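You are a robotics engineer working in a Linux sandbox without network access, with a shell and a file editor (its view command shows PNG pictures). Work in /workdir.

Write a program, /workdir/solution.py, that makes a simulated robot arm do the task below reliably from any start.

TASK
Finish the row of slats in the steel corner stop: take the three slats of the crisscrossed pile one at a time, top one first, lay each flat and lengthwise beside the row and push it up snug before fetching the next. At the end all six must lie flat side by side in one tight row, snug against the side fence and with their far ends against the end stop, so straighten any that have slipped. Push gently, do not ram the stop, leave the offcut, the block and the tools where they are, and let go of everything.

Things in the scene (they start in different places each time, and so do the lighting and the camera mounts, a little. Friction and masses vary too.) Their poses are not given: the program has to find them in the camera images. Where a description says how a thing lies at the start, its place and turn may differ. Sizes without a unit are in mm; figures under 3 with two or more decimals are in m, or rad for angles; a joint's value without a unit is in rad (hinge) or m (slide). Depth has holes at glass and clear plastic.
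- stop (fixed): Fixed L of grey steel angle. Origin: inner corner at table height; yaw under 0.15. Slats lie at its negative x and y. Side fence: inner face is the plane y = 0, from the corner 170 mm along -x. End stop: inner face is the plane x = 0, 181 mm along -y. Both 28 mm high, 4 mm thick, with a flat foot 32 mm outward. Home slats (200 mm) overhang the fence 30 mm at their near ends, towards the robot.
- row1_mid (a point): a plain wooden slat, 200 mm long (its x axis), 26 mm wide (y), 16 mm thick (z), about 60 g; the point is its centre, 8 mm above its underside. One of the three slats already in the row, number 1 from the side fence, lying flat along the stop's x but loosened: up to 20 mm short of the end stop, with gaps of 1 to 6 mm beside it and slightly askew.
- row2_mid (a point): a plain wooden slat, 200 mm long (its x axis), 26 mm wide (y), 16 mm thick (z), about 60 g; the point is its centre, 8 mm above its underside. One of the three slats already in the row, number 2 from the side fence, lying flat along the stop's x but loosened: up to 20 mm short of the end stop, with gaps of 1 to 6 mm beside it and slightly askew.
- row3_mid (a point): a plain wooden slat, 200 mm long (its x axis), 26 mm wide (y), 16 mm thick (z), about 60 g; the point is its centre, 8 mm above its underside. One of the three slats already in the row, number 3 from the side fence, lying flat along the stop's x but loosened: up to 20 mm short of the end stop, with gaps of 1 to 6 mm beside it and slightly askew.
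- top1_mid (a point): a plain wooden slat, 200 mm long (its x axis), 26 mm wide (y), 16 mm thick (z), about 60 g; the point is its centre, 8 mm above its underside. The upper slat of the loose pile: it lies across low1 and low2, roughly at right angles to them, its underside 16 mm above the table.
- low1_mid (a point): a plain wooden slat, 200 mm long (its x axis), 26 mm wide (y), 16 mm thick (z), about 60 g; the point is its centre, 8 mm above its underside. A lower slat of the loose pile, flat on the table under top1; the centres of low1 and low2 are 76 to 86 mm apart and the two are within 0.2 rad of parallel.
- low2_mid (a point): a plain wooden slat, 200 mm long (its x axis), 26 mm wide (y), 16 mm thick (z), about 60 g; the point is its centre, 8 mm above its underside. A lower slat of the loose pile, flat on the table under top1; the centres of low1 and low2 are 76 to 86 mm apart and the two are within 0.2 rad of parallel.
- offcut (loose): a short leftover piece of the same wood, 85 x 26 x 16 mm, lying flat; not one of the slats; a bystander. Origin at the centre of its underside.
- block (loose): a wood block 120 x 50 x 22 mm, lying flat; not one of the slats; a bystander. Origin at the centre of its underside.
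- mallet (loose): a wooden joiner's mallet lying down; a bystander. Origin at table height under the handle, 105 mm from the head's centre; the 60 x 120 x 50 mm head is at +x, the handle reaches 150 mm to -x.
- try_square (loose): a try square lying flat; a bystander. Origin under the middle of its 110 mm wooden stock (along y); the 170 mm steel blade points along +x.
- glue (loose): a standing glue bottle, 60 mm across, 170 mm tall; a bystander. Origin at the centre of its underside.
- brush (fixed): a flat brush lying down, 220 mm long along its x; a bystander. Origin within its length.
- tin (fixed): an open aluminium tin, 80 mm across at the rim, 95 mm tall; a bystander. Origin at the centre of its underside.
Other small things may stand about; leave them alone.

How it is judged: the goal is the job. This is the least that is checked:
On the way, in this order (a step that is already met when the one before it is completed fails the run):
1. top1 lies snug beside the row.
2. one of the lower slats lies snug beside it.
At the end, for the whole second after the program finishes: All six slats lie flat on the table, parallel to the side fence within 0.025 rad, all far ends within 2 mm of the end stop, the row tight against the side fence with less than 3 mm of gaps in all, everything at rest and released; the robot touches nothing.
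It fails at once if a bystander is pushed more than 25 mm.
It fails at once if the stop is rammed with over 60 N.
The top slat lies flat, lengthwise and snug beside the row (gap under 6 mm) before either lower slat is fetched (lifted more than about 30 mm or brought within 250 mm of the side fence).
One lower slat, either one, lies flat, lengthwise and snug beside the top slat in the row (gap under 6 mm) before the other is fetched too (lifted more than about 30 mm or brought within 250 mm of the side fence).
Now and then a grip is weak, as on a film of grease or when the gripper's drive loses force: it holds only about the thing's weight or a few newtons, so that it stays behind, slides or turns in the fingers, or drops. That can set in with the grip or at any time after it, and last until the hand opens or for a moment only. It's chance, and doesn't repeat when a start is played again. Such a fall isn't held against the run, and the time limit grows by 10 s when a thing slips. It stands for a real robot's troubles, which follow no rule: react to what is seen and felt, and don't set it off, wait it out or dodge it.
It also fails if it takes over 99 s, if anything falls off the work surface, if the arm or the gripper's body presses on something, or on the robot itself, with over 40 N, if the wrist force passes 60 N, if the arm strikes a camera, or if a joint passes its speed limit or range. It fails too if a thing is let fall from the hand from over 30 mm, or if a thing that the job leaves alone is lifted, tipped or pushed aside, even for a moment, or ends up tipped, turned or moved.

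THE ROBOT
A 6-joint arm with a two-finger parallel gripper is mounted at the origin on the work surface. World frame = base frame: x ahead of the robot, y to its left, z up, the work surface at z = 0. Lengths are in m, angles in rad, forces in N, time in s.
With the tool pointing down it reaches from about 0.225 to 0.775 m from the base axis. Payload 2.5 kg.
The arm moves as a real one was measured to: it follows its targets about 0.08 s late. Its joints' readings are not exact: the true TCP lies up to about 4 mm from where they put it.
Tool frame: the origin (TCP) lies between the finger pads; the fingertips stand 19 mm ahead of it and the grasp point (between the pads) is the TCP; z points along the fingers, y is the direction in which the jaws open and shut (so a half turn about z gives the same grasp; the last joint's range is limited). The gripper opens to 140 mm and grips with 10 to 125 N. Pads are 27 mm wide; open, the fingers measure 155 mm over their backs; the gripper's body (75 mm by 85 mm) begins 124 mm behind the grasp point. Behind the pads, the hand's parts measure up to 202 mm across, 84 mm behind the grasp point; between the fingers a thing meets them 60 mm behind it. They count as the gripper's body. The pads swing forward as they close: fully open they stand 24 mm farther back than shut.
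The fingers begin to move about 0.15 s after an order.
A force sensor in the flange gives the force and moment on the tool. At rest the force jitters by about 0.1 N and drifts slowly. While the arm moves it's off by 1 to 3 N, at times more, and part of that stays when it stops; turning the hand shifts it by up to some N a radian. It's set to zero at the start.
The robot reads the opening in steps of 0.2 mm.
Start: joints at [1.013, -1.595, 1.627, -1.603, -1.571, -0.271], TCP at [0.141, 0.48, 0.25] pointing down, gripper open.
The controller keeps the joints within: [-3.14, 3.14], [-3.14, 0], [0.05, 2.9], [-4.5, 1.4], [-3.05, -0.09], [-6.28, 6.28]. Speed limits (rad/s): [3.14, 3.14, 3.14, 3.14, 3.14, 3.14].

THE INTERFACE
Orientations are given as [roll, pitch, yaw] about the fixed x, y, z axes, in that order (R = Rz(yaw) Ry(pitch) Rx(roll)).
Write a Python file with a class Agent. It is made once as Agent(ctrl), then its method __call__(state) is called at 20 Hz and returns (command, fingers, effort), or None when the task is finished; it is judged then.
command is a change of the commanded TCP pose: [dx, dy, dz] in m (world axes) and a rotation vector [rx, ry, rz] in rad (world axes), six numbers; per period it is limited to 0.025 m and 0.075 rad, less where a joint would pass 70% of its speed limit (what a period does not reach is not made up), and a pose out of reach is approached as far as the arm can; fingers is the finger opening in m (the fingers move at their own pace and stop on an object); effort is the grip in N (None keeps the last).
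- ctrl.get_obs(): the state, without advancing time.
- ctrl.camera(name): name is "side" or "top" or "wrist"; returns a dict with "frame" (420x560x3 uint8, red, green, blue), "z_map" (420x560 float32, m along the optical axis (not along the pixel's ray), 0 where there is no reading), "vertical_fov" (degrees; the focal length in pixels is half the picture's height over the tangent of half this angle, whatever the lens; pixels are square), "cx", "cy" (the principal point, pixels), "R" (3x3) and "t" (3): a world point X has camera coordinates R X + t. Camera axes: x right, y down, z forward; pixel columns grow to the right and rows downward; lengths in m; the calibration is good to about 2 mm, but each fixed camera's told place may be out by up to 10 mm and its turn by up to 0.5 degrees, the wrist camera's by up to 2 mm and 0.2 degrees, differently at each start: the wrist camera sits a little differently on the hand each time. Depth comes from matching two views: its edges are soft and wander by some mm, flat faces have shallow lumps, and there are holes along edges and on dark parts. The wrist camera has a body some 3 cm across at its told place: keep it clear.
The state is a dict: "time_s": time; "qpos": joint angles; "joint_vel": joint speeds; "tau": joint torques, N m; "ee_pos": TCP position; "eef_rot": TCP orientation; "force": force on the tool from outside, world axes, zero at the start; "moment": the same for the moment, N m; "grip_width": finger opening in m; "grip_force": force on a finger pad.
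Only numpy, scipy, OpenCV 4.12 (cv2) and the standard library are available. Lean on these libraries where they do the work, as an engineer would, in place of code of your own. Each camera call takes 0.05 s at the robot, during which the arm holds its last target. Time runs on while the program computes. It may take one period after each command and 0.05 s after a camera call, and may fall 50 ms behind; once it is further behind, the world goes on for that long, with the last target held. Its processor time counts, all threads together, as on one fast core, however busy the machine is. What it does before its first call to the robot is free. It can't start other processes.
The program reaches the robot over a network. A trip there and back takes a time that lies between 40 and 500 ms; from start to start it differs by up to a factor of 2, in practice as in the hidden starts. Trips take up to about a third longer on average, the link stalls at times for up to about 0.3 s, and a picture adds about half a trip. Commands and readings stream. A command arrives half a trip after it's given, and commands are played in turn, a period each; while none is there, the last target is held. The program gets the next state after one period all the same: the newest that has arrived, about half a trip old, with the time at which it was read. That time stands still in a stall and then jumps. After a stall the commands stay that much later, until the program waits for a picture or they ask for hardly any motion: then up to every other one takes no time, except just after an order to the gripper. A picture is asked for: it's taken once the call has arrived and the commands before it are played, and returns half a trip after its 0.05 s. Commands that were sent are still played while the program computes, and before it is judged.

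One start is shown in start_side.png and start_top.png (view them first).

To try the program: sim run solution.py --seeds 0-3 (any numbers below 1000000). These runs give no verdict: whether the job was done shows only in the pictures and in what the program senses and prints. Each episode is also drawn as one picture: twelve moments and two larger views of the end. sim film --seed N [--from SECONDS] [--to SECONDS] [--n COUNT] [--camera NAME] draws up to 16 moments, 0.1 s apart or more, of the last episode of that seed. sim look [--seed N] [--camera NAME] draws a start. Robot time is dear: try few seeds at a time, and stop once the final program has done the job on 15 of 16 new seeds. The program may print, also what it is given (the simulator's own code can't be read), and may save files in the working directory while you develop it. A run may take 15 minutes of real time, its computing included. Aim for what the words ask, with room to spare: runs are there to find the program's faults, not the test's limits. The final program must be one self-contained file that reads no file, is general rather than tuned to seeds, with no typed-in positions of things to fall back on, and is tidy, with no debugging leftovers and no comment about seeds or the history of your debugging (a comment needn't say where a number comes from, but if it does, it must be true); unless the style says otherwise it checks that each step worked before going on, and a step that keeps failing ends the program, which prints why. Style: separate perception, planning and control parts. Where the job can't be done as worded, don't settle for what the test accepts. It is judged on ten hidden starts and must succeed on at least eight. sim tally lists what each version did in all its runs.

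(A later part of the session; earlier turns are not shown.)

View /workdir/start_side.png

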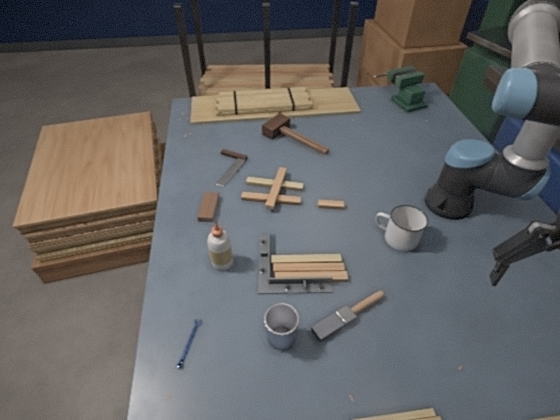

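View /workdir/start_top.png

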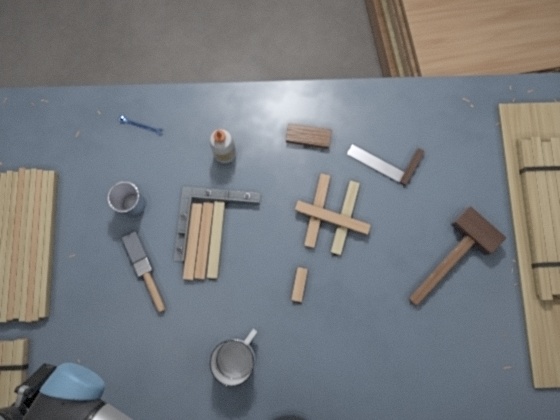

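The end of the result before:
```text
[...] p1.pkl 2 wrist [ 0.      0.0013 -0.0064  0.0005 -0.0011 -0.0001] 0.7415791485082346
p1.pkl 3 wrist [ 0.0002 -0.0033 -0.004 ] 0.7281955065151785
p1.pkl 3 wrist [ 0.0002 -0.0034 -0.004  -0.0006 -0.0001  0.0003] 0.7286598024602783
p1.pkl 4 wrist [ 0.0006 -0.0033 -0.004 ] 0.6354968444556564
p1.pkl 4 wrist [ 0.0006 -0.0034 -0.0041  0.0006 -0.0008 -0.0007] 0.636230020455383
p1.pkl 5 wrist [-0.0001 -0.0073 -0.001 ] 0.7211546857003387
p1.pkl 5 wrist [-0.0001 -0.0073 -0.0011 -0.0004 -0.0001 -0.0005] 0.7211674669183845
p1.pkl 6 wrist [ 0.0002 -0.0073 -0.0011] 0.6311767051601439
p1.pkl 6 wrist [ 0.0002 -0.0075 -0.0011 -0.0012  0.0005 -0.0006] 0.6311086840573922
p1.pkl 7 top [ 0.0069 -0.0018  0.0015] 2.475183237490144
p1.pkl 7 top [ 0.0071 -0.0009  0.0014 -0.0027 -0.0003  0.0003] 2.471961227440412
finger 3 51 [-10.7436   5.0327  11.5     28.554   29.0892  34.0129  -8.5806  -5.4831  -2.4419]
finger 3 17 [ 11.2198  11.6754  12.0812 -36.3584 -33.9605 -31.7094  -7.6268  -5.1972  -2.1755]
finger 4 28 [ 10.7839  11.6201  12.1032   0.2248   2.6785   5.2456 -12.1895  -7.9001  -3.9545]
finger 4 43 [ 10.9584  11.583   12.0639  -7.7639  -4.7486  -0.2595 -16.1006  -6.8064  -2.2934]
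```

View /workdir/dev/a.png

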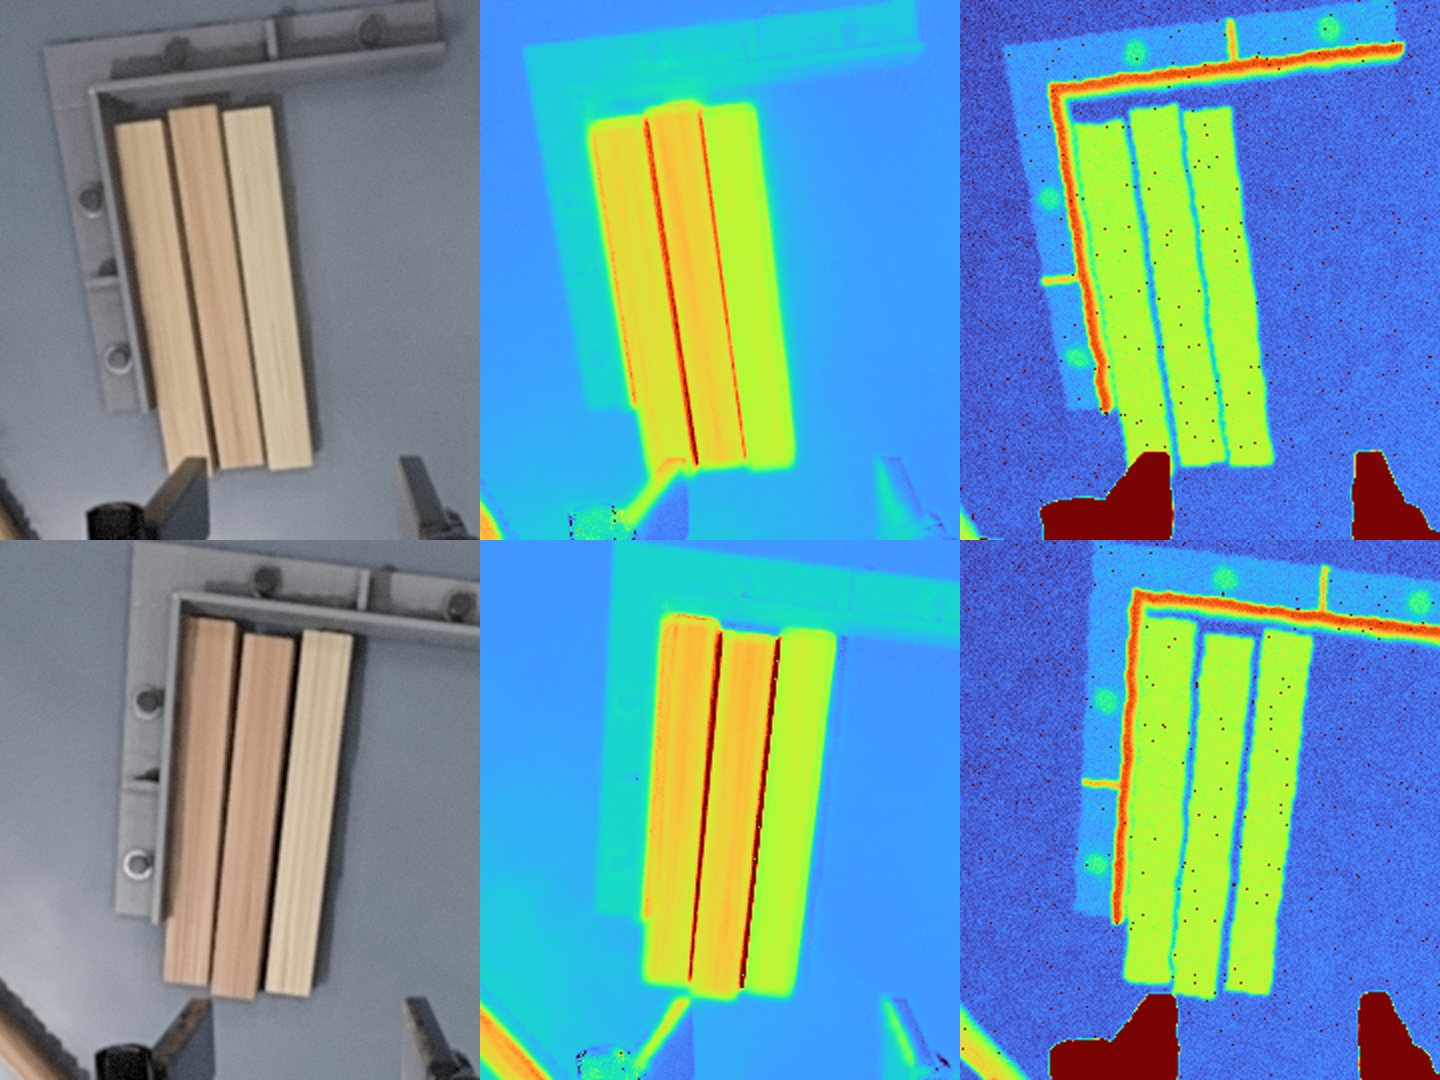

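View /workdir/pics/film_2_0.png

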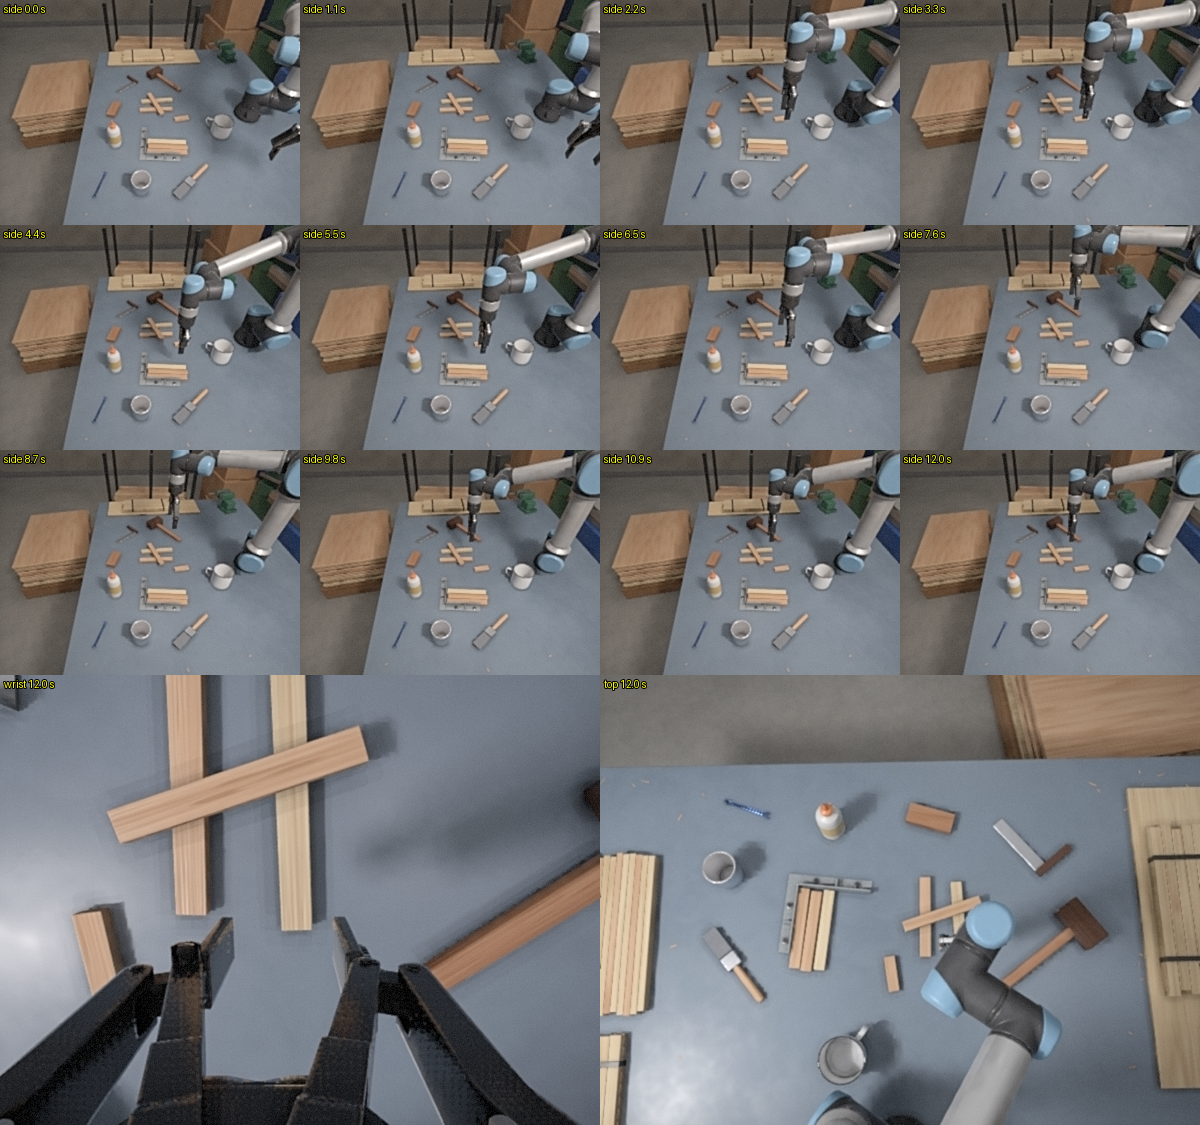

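```bash
cd /workdir/dev; cat > part1.py <<'E'
"""Finish a row of slats in a steel corner stop.

Three parts: perception (pictures -> poses), control (motions, as generators that
yield one command per period) and planning (what to do next, and whether it worked).
Lengths are in m, angles in rad, forces in N.
"""
from collections import deque
from dataclasses import dataclass

import cv2
import numpy as np
from scipy import ndimage
from scipy.spatial.transform import Rotation

cv2.setNumThreads(1)

LENGTH, WIDTH, THICK = 0.200, 0.026, 0.016          # a slat
WALL_HEIGHT, WALL_THICK = 0.028, 0.004              # the stop's two walls
FENCE_LENGTH, END_STOP_LENGTH = 0.170, 0.181
ROW_AT_START, ROW_AT_END = 3, 6
TIP_AHEAD = 0.019                                   # fingertips beyond the TCP
PAD_WIDTH, FINGER_THICK, FULL_OPEN = 0.027, 0.0075, 0.140
PERIOD = 0.05
UP = np.array([0.0, 0.0, 1.0])


class Failure(Exception):
    """A step cannot be done; the message says why."""


# =============================================================================
# Perception
# =============================================================================

def wrap_half_turn(angle):
    return (angle + np.pi / 2) % np.pi - np.pi / 2


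@dataclass
class Frame:
    """A right-handed frame placed in the world."""
    origin: np.ndarray
    axes: np.ndarray        # columns are the frame's x, y, z

    @staticmethod
    def level(x, y, yaw):
        return Frame(np.array([x, y, 0.0]), Rotation.from_euler("z", yaw).as_matrix())

    @property
    def yaw(self):
        return np.arctan2(self.axes[1, 0], self.axes[0, 0])

    @property
    def tilt(self):
        return np.arccos(min(1.0, self.axes[2, 2]))

    def world(self, points):
        return np.asarray(points) @ self.axes.T + self.origin

    def local(self, points):
        return (np.asarray(points) - self.origin) @ self.axes

    def grid(self, xs, ys, z=0.0):
        """World points of a grid, indexed [x, y]."""
        x, y = np.meshgrid(xs, ys, indexing="ij")
        return self.world(np.stack([x, y, np.full_like(x, z)], axis=-1))


@dataclass
class Slat(Frame):
    """A slat: the origin is the centre of its upper face, x runs along it."""
    width: float = WIDTH    # of the upper face

    @property
    def on_edge(self):
        return self.width < (WIDTH + THICK) / 2 - 0.001

    @property
    def flat_on_table(self):
        return not self.on_edge and self.tilt < 0.04 and abs(self.origin[2] - THICK) < 0.003


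def robust_fit(design, values, floor):
    """Least squares that drops outliers; returns the coefficients and the inliers."""
    keep = np.ones(len(values), bool)
    for _ in range(5):
        coef = np.linalg.lstsq(design[keep], values[keep], rcond=None)[0]
        error = np.abs(values - design @ coef)
        keep = error < max(floor, 3.0 * np.median(error[keep]))
    return coef, keep


def fit_plane(points, floor):
    """Coefficients of z = a + b x + c y."""
    return robust_fit(np.c_[np.ones(len(points)), points[:, :2]], points[:, 2], floor)[0]


class View:
    """One picture, with the camera's pose corrected so that the table is z = 0.

    The correction turns about `pivot` (the TCP for the wrist camera, so that places
    relative to the hand stay true). `table_z` is where the arm's readings put the table.
    """

    def __init__(self, shot, pivot=None):
        depth = shot["z_map"]
        self.focal = depth.shape[0] / 2 / np.tan(np.radians(shot["vertical_fov"]) / 2)
        self.centre = np.array([shot["cx"], shot["cy"]])
        rows, cols = np.indices(depth.shape, dtype=np.float32)
        rays = np.dstack([(cols - shot["cx"]) / self.focal, (rows - shot["cy"]) / self.focal,
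                          np.ones_like(depth)])
        in_camera = (rays * depth[..., None]).astype(np.float32)
        self.valid = depth > 0
        self.R, self.eye = np.array(shot["R"]), -np.array(shot["R"]).T @ shot["t"]
        self._level(in_camera[::5, ::5][self.valid[::5, ::5]], self.eye if pivot is None else pivot)
        self.points = in_camera @ self.R.astype(np.float32) + self.eye.astype(np.float32)
        height = np.where(self.valid, self.points[..., 2], 0).astype(np.float32)
        self.height = np.where(self.valid, height, cv2.medianBlur(height, 5))
        colour = shot["frame"].astype(np.float32)
        self.brightness = colour @ np.float32([0.3, 0.59, 0.11])
        warmth = (colour[..., 0] - colour[..., 2]) / (colour[..., 0] + colour[..., 2] + 1)
        table = self.valid & (np.abs(self.height) < 0.004)
        self.wood = warmth > np.median(warmth[table][::20]) + 0.15

    def _level(self, in_camera, pivot):
        points = in_camera @ self.R + self.eye
        points = points[np.abs(points[:, 2]) < 0.03]
        if len(points) < 500:
            raise Failure("a camera does not see the table")
        points = points[points[:, 2] < np.percentile(points[:, 2], 30) + 0.012]
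        a, b, c = fit_plane(points, 0.001)
        turn = Rotation.from_rotvec([-c, b, 0.0]).as_matrix()
        self.table_z = a + b * pivot[0] + c * pivot[1]
        self.eye = turn @ (self.eye - pivot) + pivot - self.table_z * UP
        self.R = self.R @ turn.T

    def sample(self, image, points):
        """Values of `image` where a grid of world points appears (NaN outside the picture)."""
        p = (points - self.eye) @ self.R.T
        pixel = (p[..., :2] / p[..., 2:] * self.focal + self.centre).astype(np.float32)
        return cv2.remap(image.astype(np.float32), pixel, None, cv2.INTER_LINEAR,
                         borderValue=np.nan)


class HeightMap:
    """The highest of some points over each cell of a square of the table, indexed [x, y]."""

    def __init__(self, points, centre, half_size, cell):
        self.cell, size = cell, int(round(2 * half_size / cell))
        self.corner = np.asarray(centre[:2], float) - half_size
        self.z = np.zeros((size, size), np.float32)
        index, inside = self._index(points)
        np.maximum.at(self.z, tuple(index[inside].T), points[inside, 2])

    def _index(self, points):
        index = np.floor((points[..., :2] - self.corner) / self.cell).astype(int)
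        return index, ((index >= 0) & (index < len(self.z))).all(axis=-1)

    def at(self, points):
        index, inside = self._index(points)
        index = np.clip(index, 0, len(self.z) - 1)
        return np.where(inside, self.z[index[..., 0], index[..., 1]], 0.0)

    def place(self, index):
        return self.corner + (np.asarray(index) + 0.5) * self.cell


def survey(view):
    """From the top camera: rough places of the stop's corner and the pile, and a map of the rest."""
    height = cv2.medianBlur(view.height, 3)
    reach = np.linalg.norm(view.points[..., :2], axis=-1)
    wood = view.wood & view.valid & (height > 0.008) & (reach > 0.2) & (reach < 0.9)
    wood = cv2.morphologyEx(wood.astype(np.uint8), cv2.MORPH_CLOSE, np.ones((3, 3)))
    count, labels, stats, _ = cv2.connectedComponentsWithStats(wood)
    pixel_area = (view.eye[2] / view.focal) ** 2
    rows, piles = [], []
    for label in range(1, count):
        area = stats[label, cv2.CC_STAT_AREA] * pixel_area / (LENGTH * WIDTH)
        if not 1.8 < area < 4.8:
            continue
        points = view.points[(labels == label) & view.valid]
        _, sides, _ = cv2.minAreaRect(np.ascontiguousarray(points[:, :2]))
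        short, long = sorted(sides)
        middle, high = np.percentile(points[:, 2], [50, 90])
        if middle > 1.7 * THICK or high > 2.7 * THICK:
            continue
        if high < 1.6 * THICK:
            rows.append((abs(long - 1.05 * LENGTH) + abs(short - 3.4 * WIDTH), points))
        else:
            piles.append((abs(long - LENGTH) + abs(short - LENGTH), points))
    found = []
    for name, blobs, tolerance in (("row", rows, 0.06), ("pile", piles, 0.12)):
        misfit, points = min(blobs, key=lambda blob: blob[0], default=(np.inf, None))
        if misfit > tolerance:
            raise Failure(f"the top camera does not show the {name}")
        found.append(points)
    row, pile = found

    along = np.linalg.eigh(np.cov(row[:, :2].T))[1][:, 1]
    middle = Frame.level(*row[:, :2].mean(axis=0), wrap_half_turn(np.arctan2(along[1], along[0])))
    corner = middle.world([LENGTH / 2 + 0.010, 1.5 * WIDTH + 0.007, 0.0])
    stop = Frame.level(corner[0], corner[1], middle.yaw)

    others = np.dstack([view.points[..., :2], height])[view.valid & (height > 0.009)]
    in_stop = stop.local(others)
    own = ((in_stop[:, 0] > -LENGTH - 0.04) & (in_stop[:, 0] < 0.05)
           & (in_stop[:, 1] > -END_STOP_LENGTH - 0.02) & (in_stop[:, 1] < 0.05))
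    pile_map = HeightMap(pile, pile.mean(axis=0), 0.2, 0.005)
    pile_map.z = cv2.dilate(pile_map.z, np.ones((5, 5)))
    bystanders = HeightMap(others[~own & (pile_map.at(others) == 0)], stop.origin, 0.8, 0.005)
    bystanders.z = cv2.dilate(cv2.morphologyEx(bystanders.z, cv2.MORPH_OPEN, np.ones((2, 2))),
                              np.ones((7, 7)))
    return stop, np.r_[pile[:, :2].mean(axis=0), 0.0], bystanders


def find_stop(view, guess):
    """The stop's frame, from the upper edges of its two walls."""
    points = view.points[view.valid & (np.abs(view.height - WALL_HEIGHT) < 0.004)]
    p = guess.local(points)
    points = points[(p[:, 0] > -0.22) & (p[:, 0] < 0.05) & (p[:, 1] > -0.22) & (p[:, 1] < 0.05)]
    bins = np.arange(-0.05, 0.0501, 0.002)

    def ridge(values):
        counts = np.convolve(np.histogram(values, bins)[0], np.ones(3), "same")
        return counts.max(), bins[counts.argmax()] + 0.001

    def walls(yaw):
        frame = Frame.level(*guess.origin[:2], yaw)
        p = frame.local(points)
        (votes_x, x), (votes_y, y) = ridge(p[:, 0]), ridge(p[:, 1])
        return votes_x + votes_y, Frame.level(*frame.world([x, y, 0])[:2], yaw)

    frame = max((walls(yaw) for yaw in guess.yaw + np.arange(-0.15, 0.15, 0.01)),
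                key=lambda trial: trial[0])[1]
    for _ in range(3):
        p = frame.local(points)
        end = p[(np.abs(p[:, 0]) < 0.004) & (p[:, 1] < -0.008) & (p[:, 1] > -END_STOP_LENGTH)]
        side = p[(np.abs(p[:, 1]) < 0.004) & (p[:, 0] < -0.008) & (p[:, 0] > -FENCE_LENGTH)]
        if min(len(end), len(side)) < 80:
            return None
        design = np.r_[np.c_[np.ones(len(end)), np.zeros(len(end)), -end[:, 1]],
                       np.c_[np.zeros(len(side)), np.ones(len(side)), side[:, 0]]]
        (x, y, turn), _ = robust_fit(design, np.r_[end[:, 0], side[:, 1]], 0.003)
        frame = Frame.level(*frame.world([x, y, 0])[:2], frame.yaw + turn)
    return Frame.level(*frame.world([-WALL_THICK / 2, -WALL_THICK / 2, 0])[:2], frame.yaw)


def best_bar(heights):
    """The place where a slat-shaped bar stands out most from a height map, and by how much."""
    size = len(heights.z)
    long, wide = (int(round(v / heights.cell)) | 1 for v in (LENGTH - 0.006, WIDTH - 0.006))
    rim = 2 * int(round(0.008 / heights.cell))
    inner, outer = long * wide, (long + rim) * (wide + rim)
    best = (-np.inf, None)
    for degrees in range(0, 180, 4):
        turn = cv2.getRotationMatrix2D(((size - 1) / 2, (size - 1) / 2), degrees, 1.0)
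        turned = cv2.warpAffine(heights.z, turn, (size, size))
        inside = cv2.blur(turned, (wide, long))
        around = (cv2.blur(turned, (wide + rim, long + rim)) * outer - inside * inner) / (outer - inner)
        _, score, _, (col, row) = cv2.minMaxLoc(inside - around)
        if score > best[0]:
            back = cv2.invertAffineTransform(turn)
            place = heights.place((back @ [col, row, 1.0])[::-1])
            best = (score, Frame.level(*place, np.arctan2(back[0, 1], back[1, 1])))
    return best


def run_around(mask, start):
    """First and last index of the run of True values that holds `start`, or None."""
    labels = ndimage.label(mask)[0]
    if not labels[start]:
        return None
    run = np.flatnonzero(labels == labels[start])
    return run[0], run[-1]


def fit_slat(view, guess, points):
    """A slat's pose from its upper face, starting at a rough one; None if no slat fits there."""
    step = 0.0005
    xs, ys = np.arange(-0.125, 0.125, 2 * step), np.arange(-0.024, 0.024, step)
    frame, width = guess, WIDTH
    for _ in range(3):
        level = Frame.level(*frame.origin[:2], frame.yaw)
        p = level.local(points)
        p = p[(np.abs(p[:, 0]) < 0.45 * LENGTH) & (np.abs(p[:, 1]) < 0.27 * width)]
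        if len(p) < 200:
            return None
        z, slope_x, slope_y = fit_plane(p, 0.0012)
        lean = Rotation.from_euler("xy", [np.arctan(slope_y), -np.arctan(slope_x)]).as_matrix()
        frame = Frame(level.origin + z * UP, level.axes @ lean)
        grid = frame.grid(xs, ys)
        above = view.sample(view.height, grid) - grid[..., 2]
        face = (np.abs(above) < 0.005) & (view.sample(view.wood, grid) > 0.5)
        edges = []
        for x, line in list(zip(xs, face))[::3]:
            run = run_around(line, len(ys) // 2)
            if run and abs(x) < 0.47 * LENGTH:
                edges.append((x, ys[run[0]], ys[run[1]], run[0] > 0, run[1] < len(ys) - 1))
        if len(edges) < 25:
            return None
        x, right, left, right_seen, left_seen = np.array(edges).T
        both = (right_seen > 0) & (left_seen > 0)
        if both.sum() >= 15:
            width = np.median((left - right)[both]) + step
            x, middle = x[both], (left + right)[both] / 2
        elif right_seen.sum() > left_seen.sum():
            x, middle = x[right_seen > 0], right[right_seen > 0] + width / 2
        else:
            x, middle = x[left_seen > 0], left[left_seen > 0] - width / 2
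        if len(x) < 15:
            return None
        (shift_y, turn), _ = robust_fit(np.c_[np.ones(len(x)), x], middle, 0.001)
        covered = xs[face[:, np.abs(ys - shift_y) < width / 4].mean(axis=1) > 0.5]
        if len(covered) < 90:
            return None
        frame = Frame(frame.world([(covered[0] + covered[-1]) / 2, shift_y, 0.0]),
                      frame.axes @ Rotation.from_euler("z", turn).as_matrix())
    if abs(covered[-1] - covered[0] - LENGTH) > 0.015 or not 0.011 < width < 0.032:
        return None
    return Slat(frame.origin, frame.axes, width)


def find_slats(view, centre, count, is_loose):
    """Up to `count` slats around `centre`, the uppermost first, among the points `is_loose` picks."""
    points = view.points[view.wood & view.valid & (view.height > 0.007) & (view.height < 0.075)]
    points = points[is_loose(points)]
    slats = []
    for _ in range(count + 1):
        score, guess = best_bar(HeightMap(points, centre, 0.27, 0.0025))
        if score < 0.006:
            break
        slat = fit_slat(view, guess, points)
        if slat:
            slats.append(slat)
        if len(slats) == count:
            break
        p = (slat or guess).local(points)
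        points = points[(np.abs(p[:, 0]) > LENGTH / 2 + 0.003) | (np.abs(p[:, 1]) > WIDTH / 2 + 0.002)]
    return slats
E
cat > t1.py <<'E'
from part1 import *
import pickle,time
np.set_printoptions(precision=4,suppress=True,linewidth=150)
for fn in('p0.pkl','p1.pkl'):
    pics,log=pickle.load(open(fn,'rb'))
    t=time.process_time(); stop,pile,by=survey(View(pics[0][1])); print(stop.origin,stop.yaw,pile,time.process_time()-t)
    cv2.imwrite(fn+'.png',np.clip(by.z[::-1,::-1]*4000,0,255))
    for j in (3,4):
        t=time.process_time();v=View(pics[j][1],pics[j][2]['ee_pos']); t1=time.process_time(); s=find_stop(v,stop); print(v.table_z,s and (s.origin,s.yaw),t1-t,time.process_time()-t1)
    for j in (5,6):
        v=View(pics[j][1],pics[j][2]['ee_pos']); t=time.process_time()
        for s in find_slats(v,pile,3,lambda p:by.at(p)==0): print(s.origin,s.yaw,s.axes[:,2],s.width)
        print(time.process_time()-t)
E
OMP_NUM_THREADS=1 OPENBLAS_NUM_THREADS=1 python3 t1.py
```

```text
[0.603  0.2955 0.    ] 0.12121038336665801 [ 0.4983 -0.1479  0.    ] 0.059457923999999995
0.00040574357641130006 (array([0.6103, 0.2859, 0.    ]), np.float64(0.10804985930290295)) 0.017206454000000038 0.007830243999999986
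0.0006938658661130241 (array([0.6098, 0.2853, 0.    ]), np.float64(0.10366198715373866)) 0.018519643999999946 0.008931676
[ 0.5127 -0.1507  0.0319] -1.739729533979796 [-0.0093  0.0016  1.    ] 0.024500000000000022
[ 0.4945 -0.1136  0.016 ] -0.007213766887993649 [0.0009 0.0069 1.    ] 0.026000000000000023
[ 0.5    -0.1958  0.016 ] -2.959916099011975 [ 0.0022 -0.0114  0.9999] 0.025500000000000023
0.17588371999999997
[ 0.5125 -0.1511  0.0319] -1.7374306951097358 [ 0.0109 -0.0011  0.9999] 0.024500000000000022
[ 0.4945 -0.1139  0.0161] -0.002273753645876608 [ 0.0007 -0.0078  1.    ] 0.026000000000000023
[ 0.506  -0.1951  0.0161] -2.9420157304010273 [0.0003 0.0021 1.    ] 0.025500000000000023
0.18156972100000002
[0.6439 0.244  0.    ] -0.1300149095143786 [ 0.5474 -0.1125  0.    ] 0.050798973000000025
0.00040338712890612834 (array([0.626 , 0.2417, 0.    ]), np.float64(-0.1161757585116502)) 0.020178574999999865 0.008555788000000009
0.0007422067774960651 (array([0.6249, 0.2417, 0.    ]), np.float64(-0.1120968989447144)) 0.015921126999999924 0.010187290000000182
[ 0.5441 -0.1143  0.032 ] -1.259297858961299 [0.0046 0.     1.    ] 0.024500000000000022
[ 0.5272 -0.1553  0.016 ] 0.034076338257860175 [0.0019 0.0021 1.    ] 0.025000000000000022
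[ 0.5412 -0.0723  0.0161] -0.02523637628544308 [-0.0005  0.0229  0.9997] 0.026500000000000024
0.17307045700000012
[ 0.5435 -0.1135  0.0321] -1.2606892252711206 [-0.0106 -0.0035  0.9999] 0.025000000000000022
[ 0.5256 -0.1554  0.016 ] -3.1084503295012254 [ 0.0005 -0.0053  1.    ] 0.025000000000000022
0.21493901300000018
[ WARN:0@0.425] global loadsave.cpp:1063 imwrite_ Unsupported depth image for selected encoder is fallbacked to CV_8U.
```

```bash
cd /workdir/dev; cat part1.py > exp.py; cat >> exp.py <<'E'
import pickle,time
np.set_printoptions(precision=2,suppress=True,linewidth=150)
class Agent:
    def __init__(s,ctrl):
        s.c=ctrl; s.g=s.run(); s.pics=[]; s.f=.14; s.e=20
    def __call__(s,st):
        s.st=st
        return next(s.g,None)
    def snap(s,n):
        d=s.c.camera(n); s.pics.append((n,d,s.c.get_obs())); return View(d,s.p if n=='wrist' else None)
    def go(s,p,yaw,n,w=3):
        R=Rotation.from_euler('xyz',[np.pi,0,yaw]); dp=np.array(p)-s.p; dr=(R*s.R.inv()).as_rotvec()
        u=np.diff((1-np.cos(np.linspace(0,np.pi,n+1)))/2)
        for k in u: yield np.r_[dp*k,dr*k],s.f,s.e
        s.p=np.array(p); s.R=R
        for k in range(w): yield np.zeros(6),s.f,s.e
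    def push(s,name,d,fast,v,F):
        for k in range(6): yield np.zeros(6),s.f,s.e
        f0=s.st['force'].copy(); d=s.stop.axes@np.array(d,float); tr=0; print(name); L=[];hold=0
        while hold<7:
            f=s.st['force']-f0
            if -f@d>F or tr>fast+.016 or hold: hold+=1; st=0
            else: st=(.02 if tr<fast else v)*.05
            tr+=st; s.p=s.p+d*st
            L.append('%.2f cmd %s ee %s f %s w %.1f gf %.1f'%(s.st['time_s'],s.stop.local(s.p)*1e3,s.stop.local(s.st['ee_pos'])*1e3,f@s.stop.axes,s.st['grip_width']*1e3,s.st['grip_force']))
            yield np.r_[d*st,0,0,0],s.f,s.e
        print('\n'.join(L[3:-36:6]+L[-36::2]))
        yield from s.go(s.p-d*.008,s.stop.yaw,8)
    def run(s):
        s.p=np.array(s.st['ee_pos']); s.R=Rotation.from_euler('xyz',s.st['eef_rot'])
        stop,pile,by=survey(s.snap('top'))
        yield from s.go(stop.world([-.155,-.07,.19]),stop.yaw,32)
        v=s.snap('wrist'); s.stop=stop=find_stop(v,stop); W=stop.world; y=stop.yaw; print(v.table_z)
        s.f=0
        yield from s.go(W([-.095,-.115,.06]),y,20); yield from s.go(W([-.095,-.115,.023]),y,12)
        yield from s.push('side shut',[0,1,0],.024,.005,18)
        yield from s.go(s.p-stop.axes[:,1]*.012,y,6); s.f=.02; s.e=10
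        yield from s.go(s.p,y,6)
        yield from s.push('side open',[0,1,0],.004,.005,18)
        s.f=.0185;s.e=20
        yield from s.go(s.p+UP*.03,y,10);yield from s.go(W([-.243,-.052,.053]),y,20);yield from s.go(W([-.243,-.052,.023]),y,10)
        yield from s.push('end',[1,0,0],.023,.005,18)
        s.f=0
        yield from s.go(s.p-stop.axes[:,0]*.01,y,8)
        yield from s.push('table',[0,0,-1],0,.003,10)
        yield from s.go(s.p+UP*.03,y,10); s.f=.14
        yield from s.go(stop.world([-.155,-.07,.17]),stop.yaw,20); s.snap('wrist')
        pickle.dump((s.pics,[]),open('/workdir/dev/e0.pkl','wb'))
E
cd ..; sim run dev/exp.py --seeds 2
```

```text
seed 2: ran (26.75 s)
  peaks (forces smoothed over 0.04 s; joint_speed as a share of its limit): {'wrist_N': 46.19, 'joint_speed': 0.3}
  printed:
    0.00120566707479314
    side shut
    4.58 cmd [ -95. -111.   23.] ee [ -95. -115.   23.] f [-0.04  0.04  0.52] w 0.0 gf 0.0
    4.73 cmd [ -95. -105.   23.] ee [ -94.99 -113.23   23.01] f [ 0.66 -0.1   0.51] w 0.0 gf 0.0
    5.19 cmd [-95. -99.  23.] ee [ -94.99 -106.74   23.  ] f [ 0.3  -0.36 -0.64] w 0.0 gf 0.0
    5.48 cmd [-95. -93.  23.] ee [ -95.  -100.9   23. ] f [-0.74  0.27 -0.46] w 0.0 gf 0.0
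    5.78 cmd [-95. -90.  23.] ee [-95.  -94.9  23. ] f [-0.25 -0.13  0.37] w 0.0 gf 0.0
    6.08 cmd [-95.  -88.5  23. ] ee [-95.01 -90.49  22.99] f [-0.5  -0.38 -0.48] w -0.0 gf 0.1
    6.39 cmd [-95. -87.  23.] ee [-94.99 -88.98  23.  ] f [ 0.2  -0.65 -0.75] w -0.0 gf 0.2
    6.67 cmd [-95.  -85.5  23. ] ee [-94.99 -87.61  23.  ] f [-0.46 -0.85 -0.66] w -0.0 gf 0.2
    6.78 cmd [-95. -85.  23.] ee [-94.99 -87.02  23.  ] f [ 0.15 -0.94 -0.78] w -0.0 gf 0.2
    6.89 cmd [-95.  -84.5  23. ] ee [-94.99 -86.48  23.  ] f [ 0.48 -0.5  -0.2 ] w -0.0 gf 0.2
    6.97 cmd [-95. -84.  23.] ee [-95.   -86.07  23.  ] f [-0.17 -0.75 -0.43] w -0.0 gf 0.2
    7.08 cmd [-95.  -83.5  23. ] ee [-94.99 -85.53  23.  ] f [-0.42 -0.54 -0.28] w -0.0 gf 0.2
    7.17 cmd [-95. -83.  23.] ee [-94.99 -85.07  23.  ] f [-0.1  -0.44 -0.3 ] w -0.0 gf 0.3
    7.29 cmd [-95.  -82.5  23. ] ee [-94.98 -84.49  23.01] f [-0.74 -0.87 -0.04] w -0.0 gf 0.2
    7.39 cmd [-95. -82.  23.] ee [-94.99 -84.    23.  ] f [-0.75 -0.39 -0.31] w -0.0 gf 0.2
    7.48 cmd [-95.  -81.5  23. ] ee [-94.97 -83.56  23.  ] f [-0.35 -0.57 -0.6 ] w -0.0 gf 0.3
    7.59 cmd [-95. -81.  23.] ee [-94.96 -83.28  23.  ] f [-0.9  -3.47  0.56] w -0.0 gf 1.7
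    7.69 cmd [-95.  -80.5  23. ] ee [-94.95 -83.1   22.99] f [-1.6  -6.12  1.15] w -0.0 gf 3.0
    7.78 cmd [-95. -80.  23.] ee [-94.93 -82.96  22.99] f [-1.6  -7.91  1.46] w -0.0 gf 4.0
    7.88 cmd [-95.  -79.5  23. ] ee [-94.93 -82.77  22.99] f [ -2.41 -11.12   2.34] w -0.0 gf 5.4
    7.98 cmd [-95. -79.  23.] ee [-94.92 -82.59  22.98] f [ -2.7  -13.42   3.27] w -0.0 gf 6.6
    8.08 cmd [-95.  -78.5  23. ] ee [-94.91 -82.43  22.98] f [ -3.42 -15.69   4.41] w -0.0 gf 7.9
    8.16 cmd [-95. -78.  23.] ee [-94.9  -82.3   22.98] f [ -3.68 -17.63   4.94] w -0.0 gf 8.8
    8.29 cmd [-95. -78.  23.] ee [-94.9  -82.09  22.98] f [ -4.53 -21.04   5.97] w -0.0 gf 10.6
    8.38 cmd [-95. -78.  23.] ee [-94.88 -81.94  22.97] f [ -5.24 -23.86   7.05] w -0.0 gf 11.8
    8.47 cmd [-95. -78.  23.] ee [-94.88 -81.81  22.96] f [ -5.07 -25.8    7.57] w -0.0 gf 12.8
    side open
    10.32 cmd [-95. -97.  23.] ee [-95. -98.  23.] f [0. 0. 0.] w 20.0 gf 0.0
    10.43 cmd [-95. -95.  23.] ee [-95.   -98.    22.99] f [0.02 0.07 0.38] w 20.0 gf 0.0
    10.53 cmd [-95.   -93.75  23.  ] ee [-95.03 -97.88  23.  ] f [-0.14 -0.37  0.1 ] w 20.0 gf 0.0
    10.64 cmd [-95.   -93.25  23.  ] ee [-95.   -96.39  23.  ] f [ 0.37 -0.14 -0.3 ] w 20.0 gf 0.0
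    10.73 cmd [-95.   -92.75  23.  ] ee [-95.   -94.61  23.  ] f [ 0.22  0.34 -0.24] w 20.0 gf 0.0
    10.83 cmd [-95.   -92.25  23.  ] ee [-95.01 -93.65  22.99] f [ 0.1  -0.72 -0.12] w 20.0 gf 0.0
    10.93 cmd [-95.   -91.75  23.  ] ee [-95.   -93.34  22.99] f [-0.31 -3.17  0.37] w 20.0 gf 1.2
    11.03 cmd [-95.   -91.25  23.  ] ee [-94.99 -93.16  23.  ] f [-0.51 -6.02  1.32] w 20.0 gf 2.5
    11.14 cmd [-95.   -90.75  23.  ] ee [-94.98 -92.97  23.  ] f [-1.22 -8.48  2.28] w 20.0 gf 3.8
    11.24 cmd [-95.   -90.25  23.  ] ee [-94.97 -92.8   23.01] f [ -2.06 -11.09   3.69] w 20.0 gf 5.1
    11.34 cmd [-95.   -89.75  23.  ] ee [-94.97 -92.63  23.01] f [ -2.73 -13.59   4.32] w 20.0 gf 6.4
    11.44 cmd [-95.   -89.25  23.  ] ee [-94.97 -92.47  23.01] f [ -3.43 -16.52   5.45] w 20.0 gf 7.7
    11.54 cmd [-95. -89.  23.] ee [-94.96 -92.3   23.01] f [ -3.99 -18.89   6.6 ] w 20.0 gf 9.0
    11.62 cmd [-95. -89.  23.] ee [-94.95 -92.17  23.03] f [ -4.44 -20.47   6.94] w 20.0 gf 10.0
    11.73 cmd [-95. -89.  23.] ee [-94.94 -91.99  23.02] f [ -5.12 -23.72   8.15] w 20.0 gf 11.4
    11.81 cmd [-95. -89.  23.] ee [-94.93 -91.97  23.03] f [ -5.06 -24.06   8.29] w 20.0 gf 11.5
    end
    15.32 cmd [-239.  -52.   23.] ee [-243.  -52.   23.] f [0.12 0.33 0.3 ] w 18.4 gf 0.0
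    15.63 cmd [-233.  -52.   23.] ee [-238.58  -51.99   23.  ] f [-0.39  0.2   0.15] w 18.4 gf 0.0
    15.94 cmd [-227.  -52.   23.] ee [-232.4  -52.    23. ] f [0.14 0.48 0.32] w 18.4 gf 0.0
    16.24 cmd [-221.  -52.   23.] ee [-226.41  -51.99   23.  ] f [ 0.71 -0.67 -0.06] w 18.4 gf 0.1
    16.53 cmd [-218.75  -52.     23.  ] ee [-220.64  -51.99   22.99] f [ 0.22 -0.41  0.08] w 18.4 gf 0.2
    16.79 cmd [-217.25  -52.     23.  ] ee [-218.89  -51.99   22.99] f [-0.23 -0.55 -0.06] w 18.4 gf 0.2
    17.14 cmd [-215.75  -52.     23.  ] ee [-217.43  -51.99   22.99] f [-0.3  -0.22 -0.19] w 18.4 gf 0.2
    17.28 cmd [-215.  -52.   23.] ee [-216.72  -51.99   22.99] f [-0.5  -0.52 -0.06] w 18.4 gf 0.2
    17.38 cmd [-214.5  -52.    23. ] ee [-216.27  -51.99   22.99] f [-0.69 -0.07  0.07] w 18.4 gf 0.2
    17.49 cmd [-214.  -52.   23.] ee [-215.68  -51.99   22.99] f [-0.29 -0.53 -0.43] w 18.4 gf 0.2
    17.58 cmd [-213.5  -52.    23. ] ee [-215.23  -51.99   22.99] f [-0.3  -0.53 -0.02] w 18.4 gf 0.2
    17.68 cmd [-213.  -52.   23.] ee [-214.73  -51.99   22.99] f [-0.43 -0.37 -0.43] w 18.4 gf 0.2
    17.78 cmd [-212.5  -52.    23. ] ee [-214.22  -51.99   22.99] f [-0.66 -0.34  0.  ] w 18.4 gf 0.2
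    17.88 cmd [-212.  -52.   23.] ee [-213.72  -51.99   22.99] f [-0.52 -0.36 -0.05] w 18.4 gf 0.2
    17.98 cmd [-211.5  -52.    23. ] ee [-213.22  -51.99   23.  ] f [-0.57 -0.14  0.21] w 18.4 gf 0.2
    18.09 cmd [-211.  -52.   23.] ee [-212.68  -51.98   23.  ] f [-0.12 -0.35  0.28] w 18.4 gf 0.2
    18.19 cmd [-210.5  -52.    23. ] ee [-212.18  -51.99   23.  ] f [ 0.13 -0.25  0.51] w 18.4 gf 0.2
    18.29 cmd [-210.  -52.   23.] ee [-211.68  -51.99   23.  ] f [-0.18  0.05  0.75] w 18.4 gf 0.2
    18.39 cmd [-209.5  -52.    23. ] ee [-211.38  -51.97   22.96] f [-4.25 -0.12  4.08] w 18.4 gf 2.1
    18.49 cmd [-209.  -52.   23.] ee [-211.22  -51.93   22.92] f [-8.52 -1.02  8.09] w 18.4 gf 4.2
    18.59 cmd [-208.5  -52.    23. ] ee [-211.08  -51.91   22.89] f [-13.31  -1.71  12.98] w 18.4 gf 6.7
    18.68 cmd [-208.  -52.   23.] ee [-210.97  -51.89   22.88] f [-17.2   -2.74  17.11] w 18.4 gf 8.7
    18.79 cmd [-208.  -52.   23.] ee [-210.82  -51.87   22.86] f [-23.02  -3.31  23.01] w 18.4 gf 11.5
    18.88 cmd [-208.  -52.   23.] ee [-210.71  -51.85   22.85] f [-27.12  -4.05  26.72] w 18.4 gf 13.5
    18.97 cmd [-208.  -52.   23.] ee [-210.6   -51.84   22.83] f [-31.41  -4.39  31.27] w 18.4 gf 15.8
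    table
    20.63 cmd [-226.   -52.    22.4] ee [-226.01  -52.     22.99] f [-0.18  0.03  0.41] w 0.0 gf 0.0
    20.94 cmd [-226.   -52.    21.5] ee [-226.    -52.     22.26] f [-0.2  -0.13  0.16] w 0.0 gf 0.0
    20.99 cmd [-226.    -52.     21.35] ee [-226.01  -52.     22.11] f [-0.12 -0.11  0.01] w 0.0 gf 0.0
    21.09 cmd [-226.    -52.     21.05] ee [-226.    -52.     21.81] f [-0.01  0.52  0.08] w 0.0 gf 0.0
    21.18 cmd [-226.    -52.     20.75] ee [-226.01  -52.     21.53] f [-0.24  0.3   0.44] w 0.0 gf 0.0
    21.29 cmd [-226.    -52.     20.45] ee [-226.   -52.    21.2] f [0.05 0.34 0.3 ] w 0.0 gf 0.0
    21.38 cmd [-226.    -52.     20.15] ee [-226.    -52.     20.93] f [0.14 0.32 0.13] w 0.0 gf 0.0
    21.48 cmd [-226.    -52.     19.85] ee [-226.01  -52.     20.66] f [-0.02  0.28  0.41] w 0.0 gf 0.0
    21.59 cmd [-226.    -52.     19.55] ee [-226.01  -52.01   20.3 ] f [ 0.   -0.1   0.55] w 0.0 gf 0.0
    21.69 cmd [-226.    -52.     19.25] ee [-226.  -52.   20.] f [0.15 0.11 0.63] w 0.0 gf 0.0
    21.78 cmd [-226.    -52.     18.95] ee [-226.    -52.     19.73] f [ 0.07 -0.07  0.69] w 0.0 gf 0.0
    21.88 cmd [-226.    -52.     18.65] ee [-226.    -52.     19.46] f [ 0.61 -0.42  0.83] w 0.0 gf 0.0
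    21.99 cmd [-226.    -52.     18.35] ee [-226.   -52.    19.1] f [ 0.51 -0.46  0.62] w 0.0 gf 0.0
    22.09 cmd [-226.    -52.     18.05] ee [-226.    -52.     18.81] f [ 0.73 -0.75  0.46] w 0.0 gf 0.0
    22.18 cmd [-226.    -52.     17.75] ee [-226.    -52.     18.53] f [ 0.13 -0.02  0.8 ] w 0.0 gf 0.0
    22.27 cmd [-226.    -52.     17.45] ee [-226.    -52.     18.26] f [ 0.3  -0.3   1.18] w 0.0 gf 0.0
    22.38 cmd [-226.    -52.     17.15] ee [-225.97  -52.     18.05] f [-2.25 -1.35  7.39] w 0.0 gf 3.4
    22.48 cmd [-226.    -52.     17.15] ee [-225.95  -51.99   17.98] f [-5.91 -2.72 15.77] w 0.0 gf 7.6
    22.58 cmd [-226.    -52.     17.15] ee [-225.93  -51.97   17.94] f [-9.41 -4.02 23.79] w 0.0 gf 11.5
    22.69 cmd [-226.    -52.     17.15] ee [-225.91  -51.96   17.94] f [-10.19  -4.68  24.88] w 0.0 gf 12.3
seed 2 drawn, picture: /workdir/pics/film_3_2.png
1 run
```

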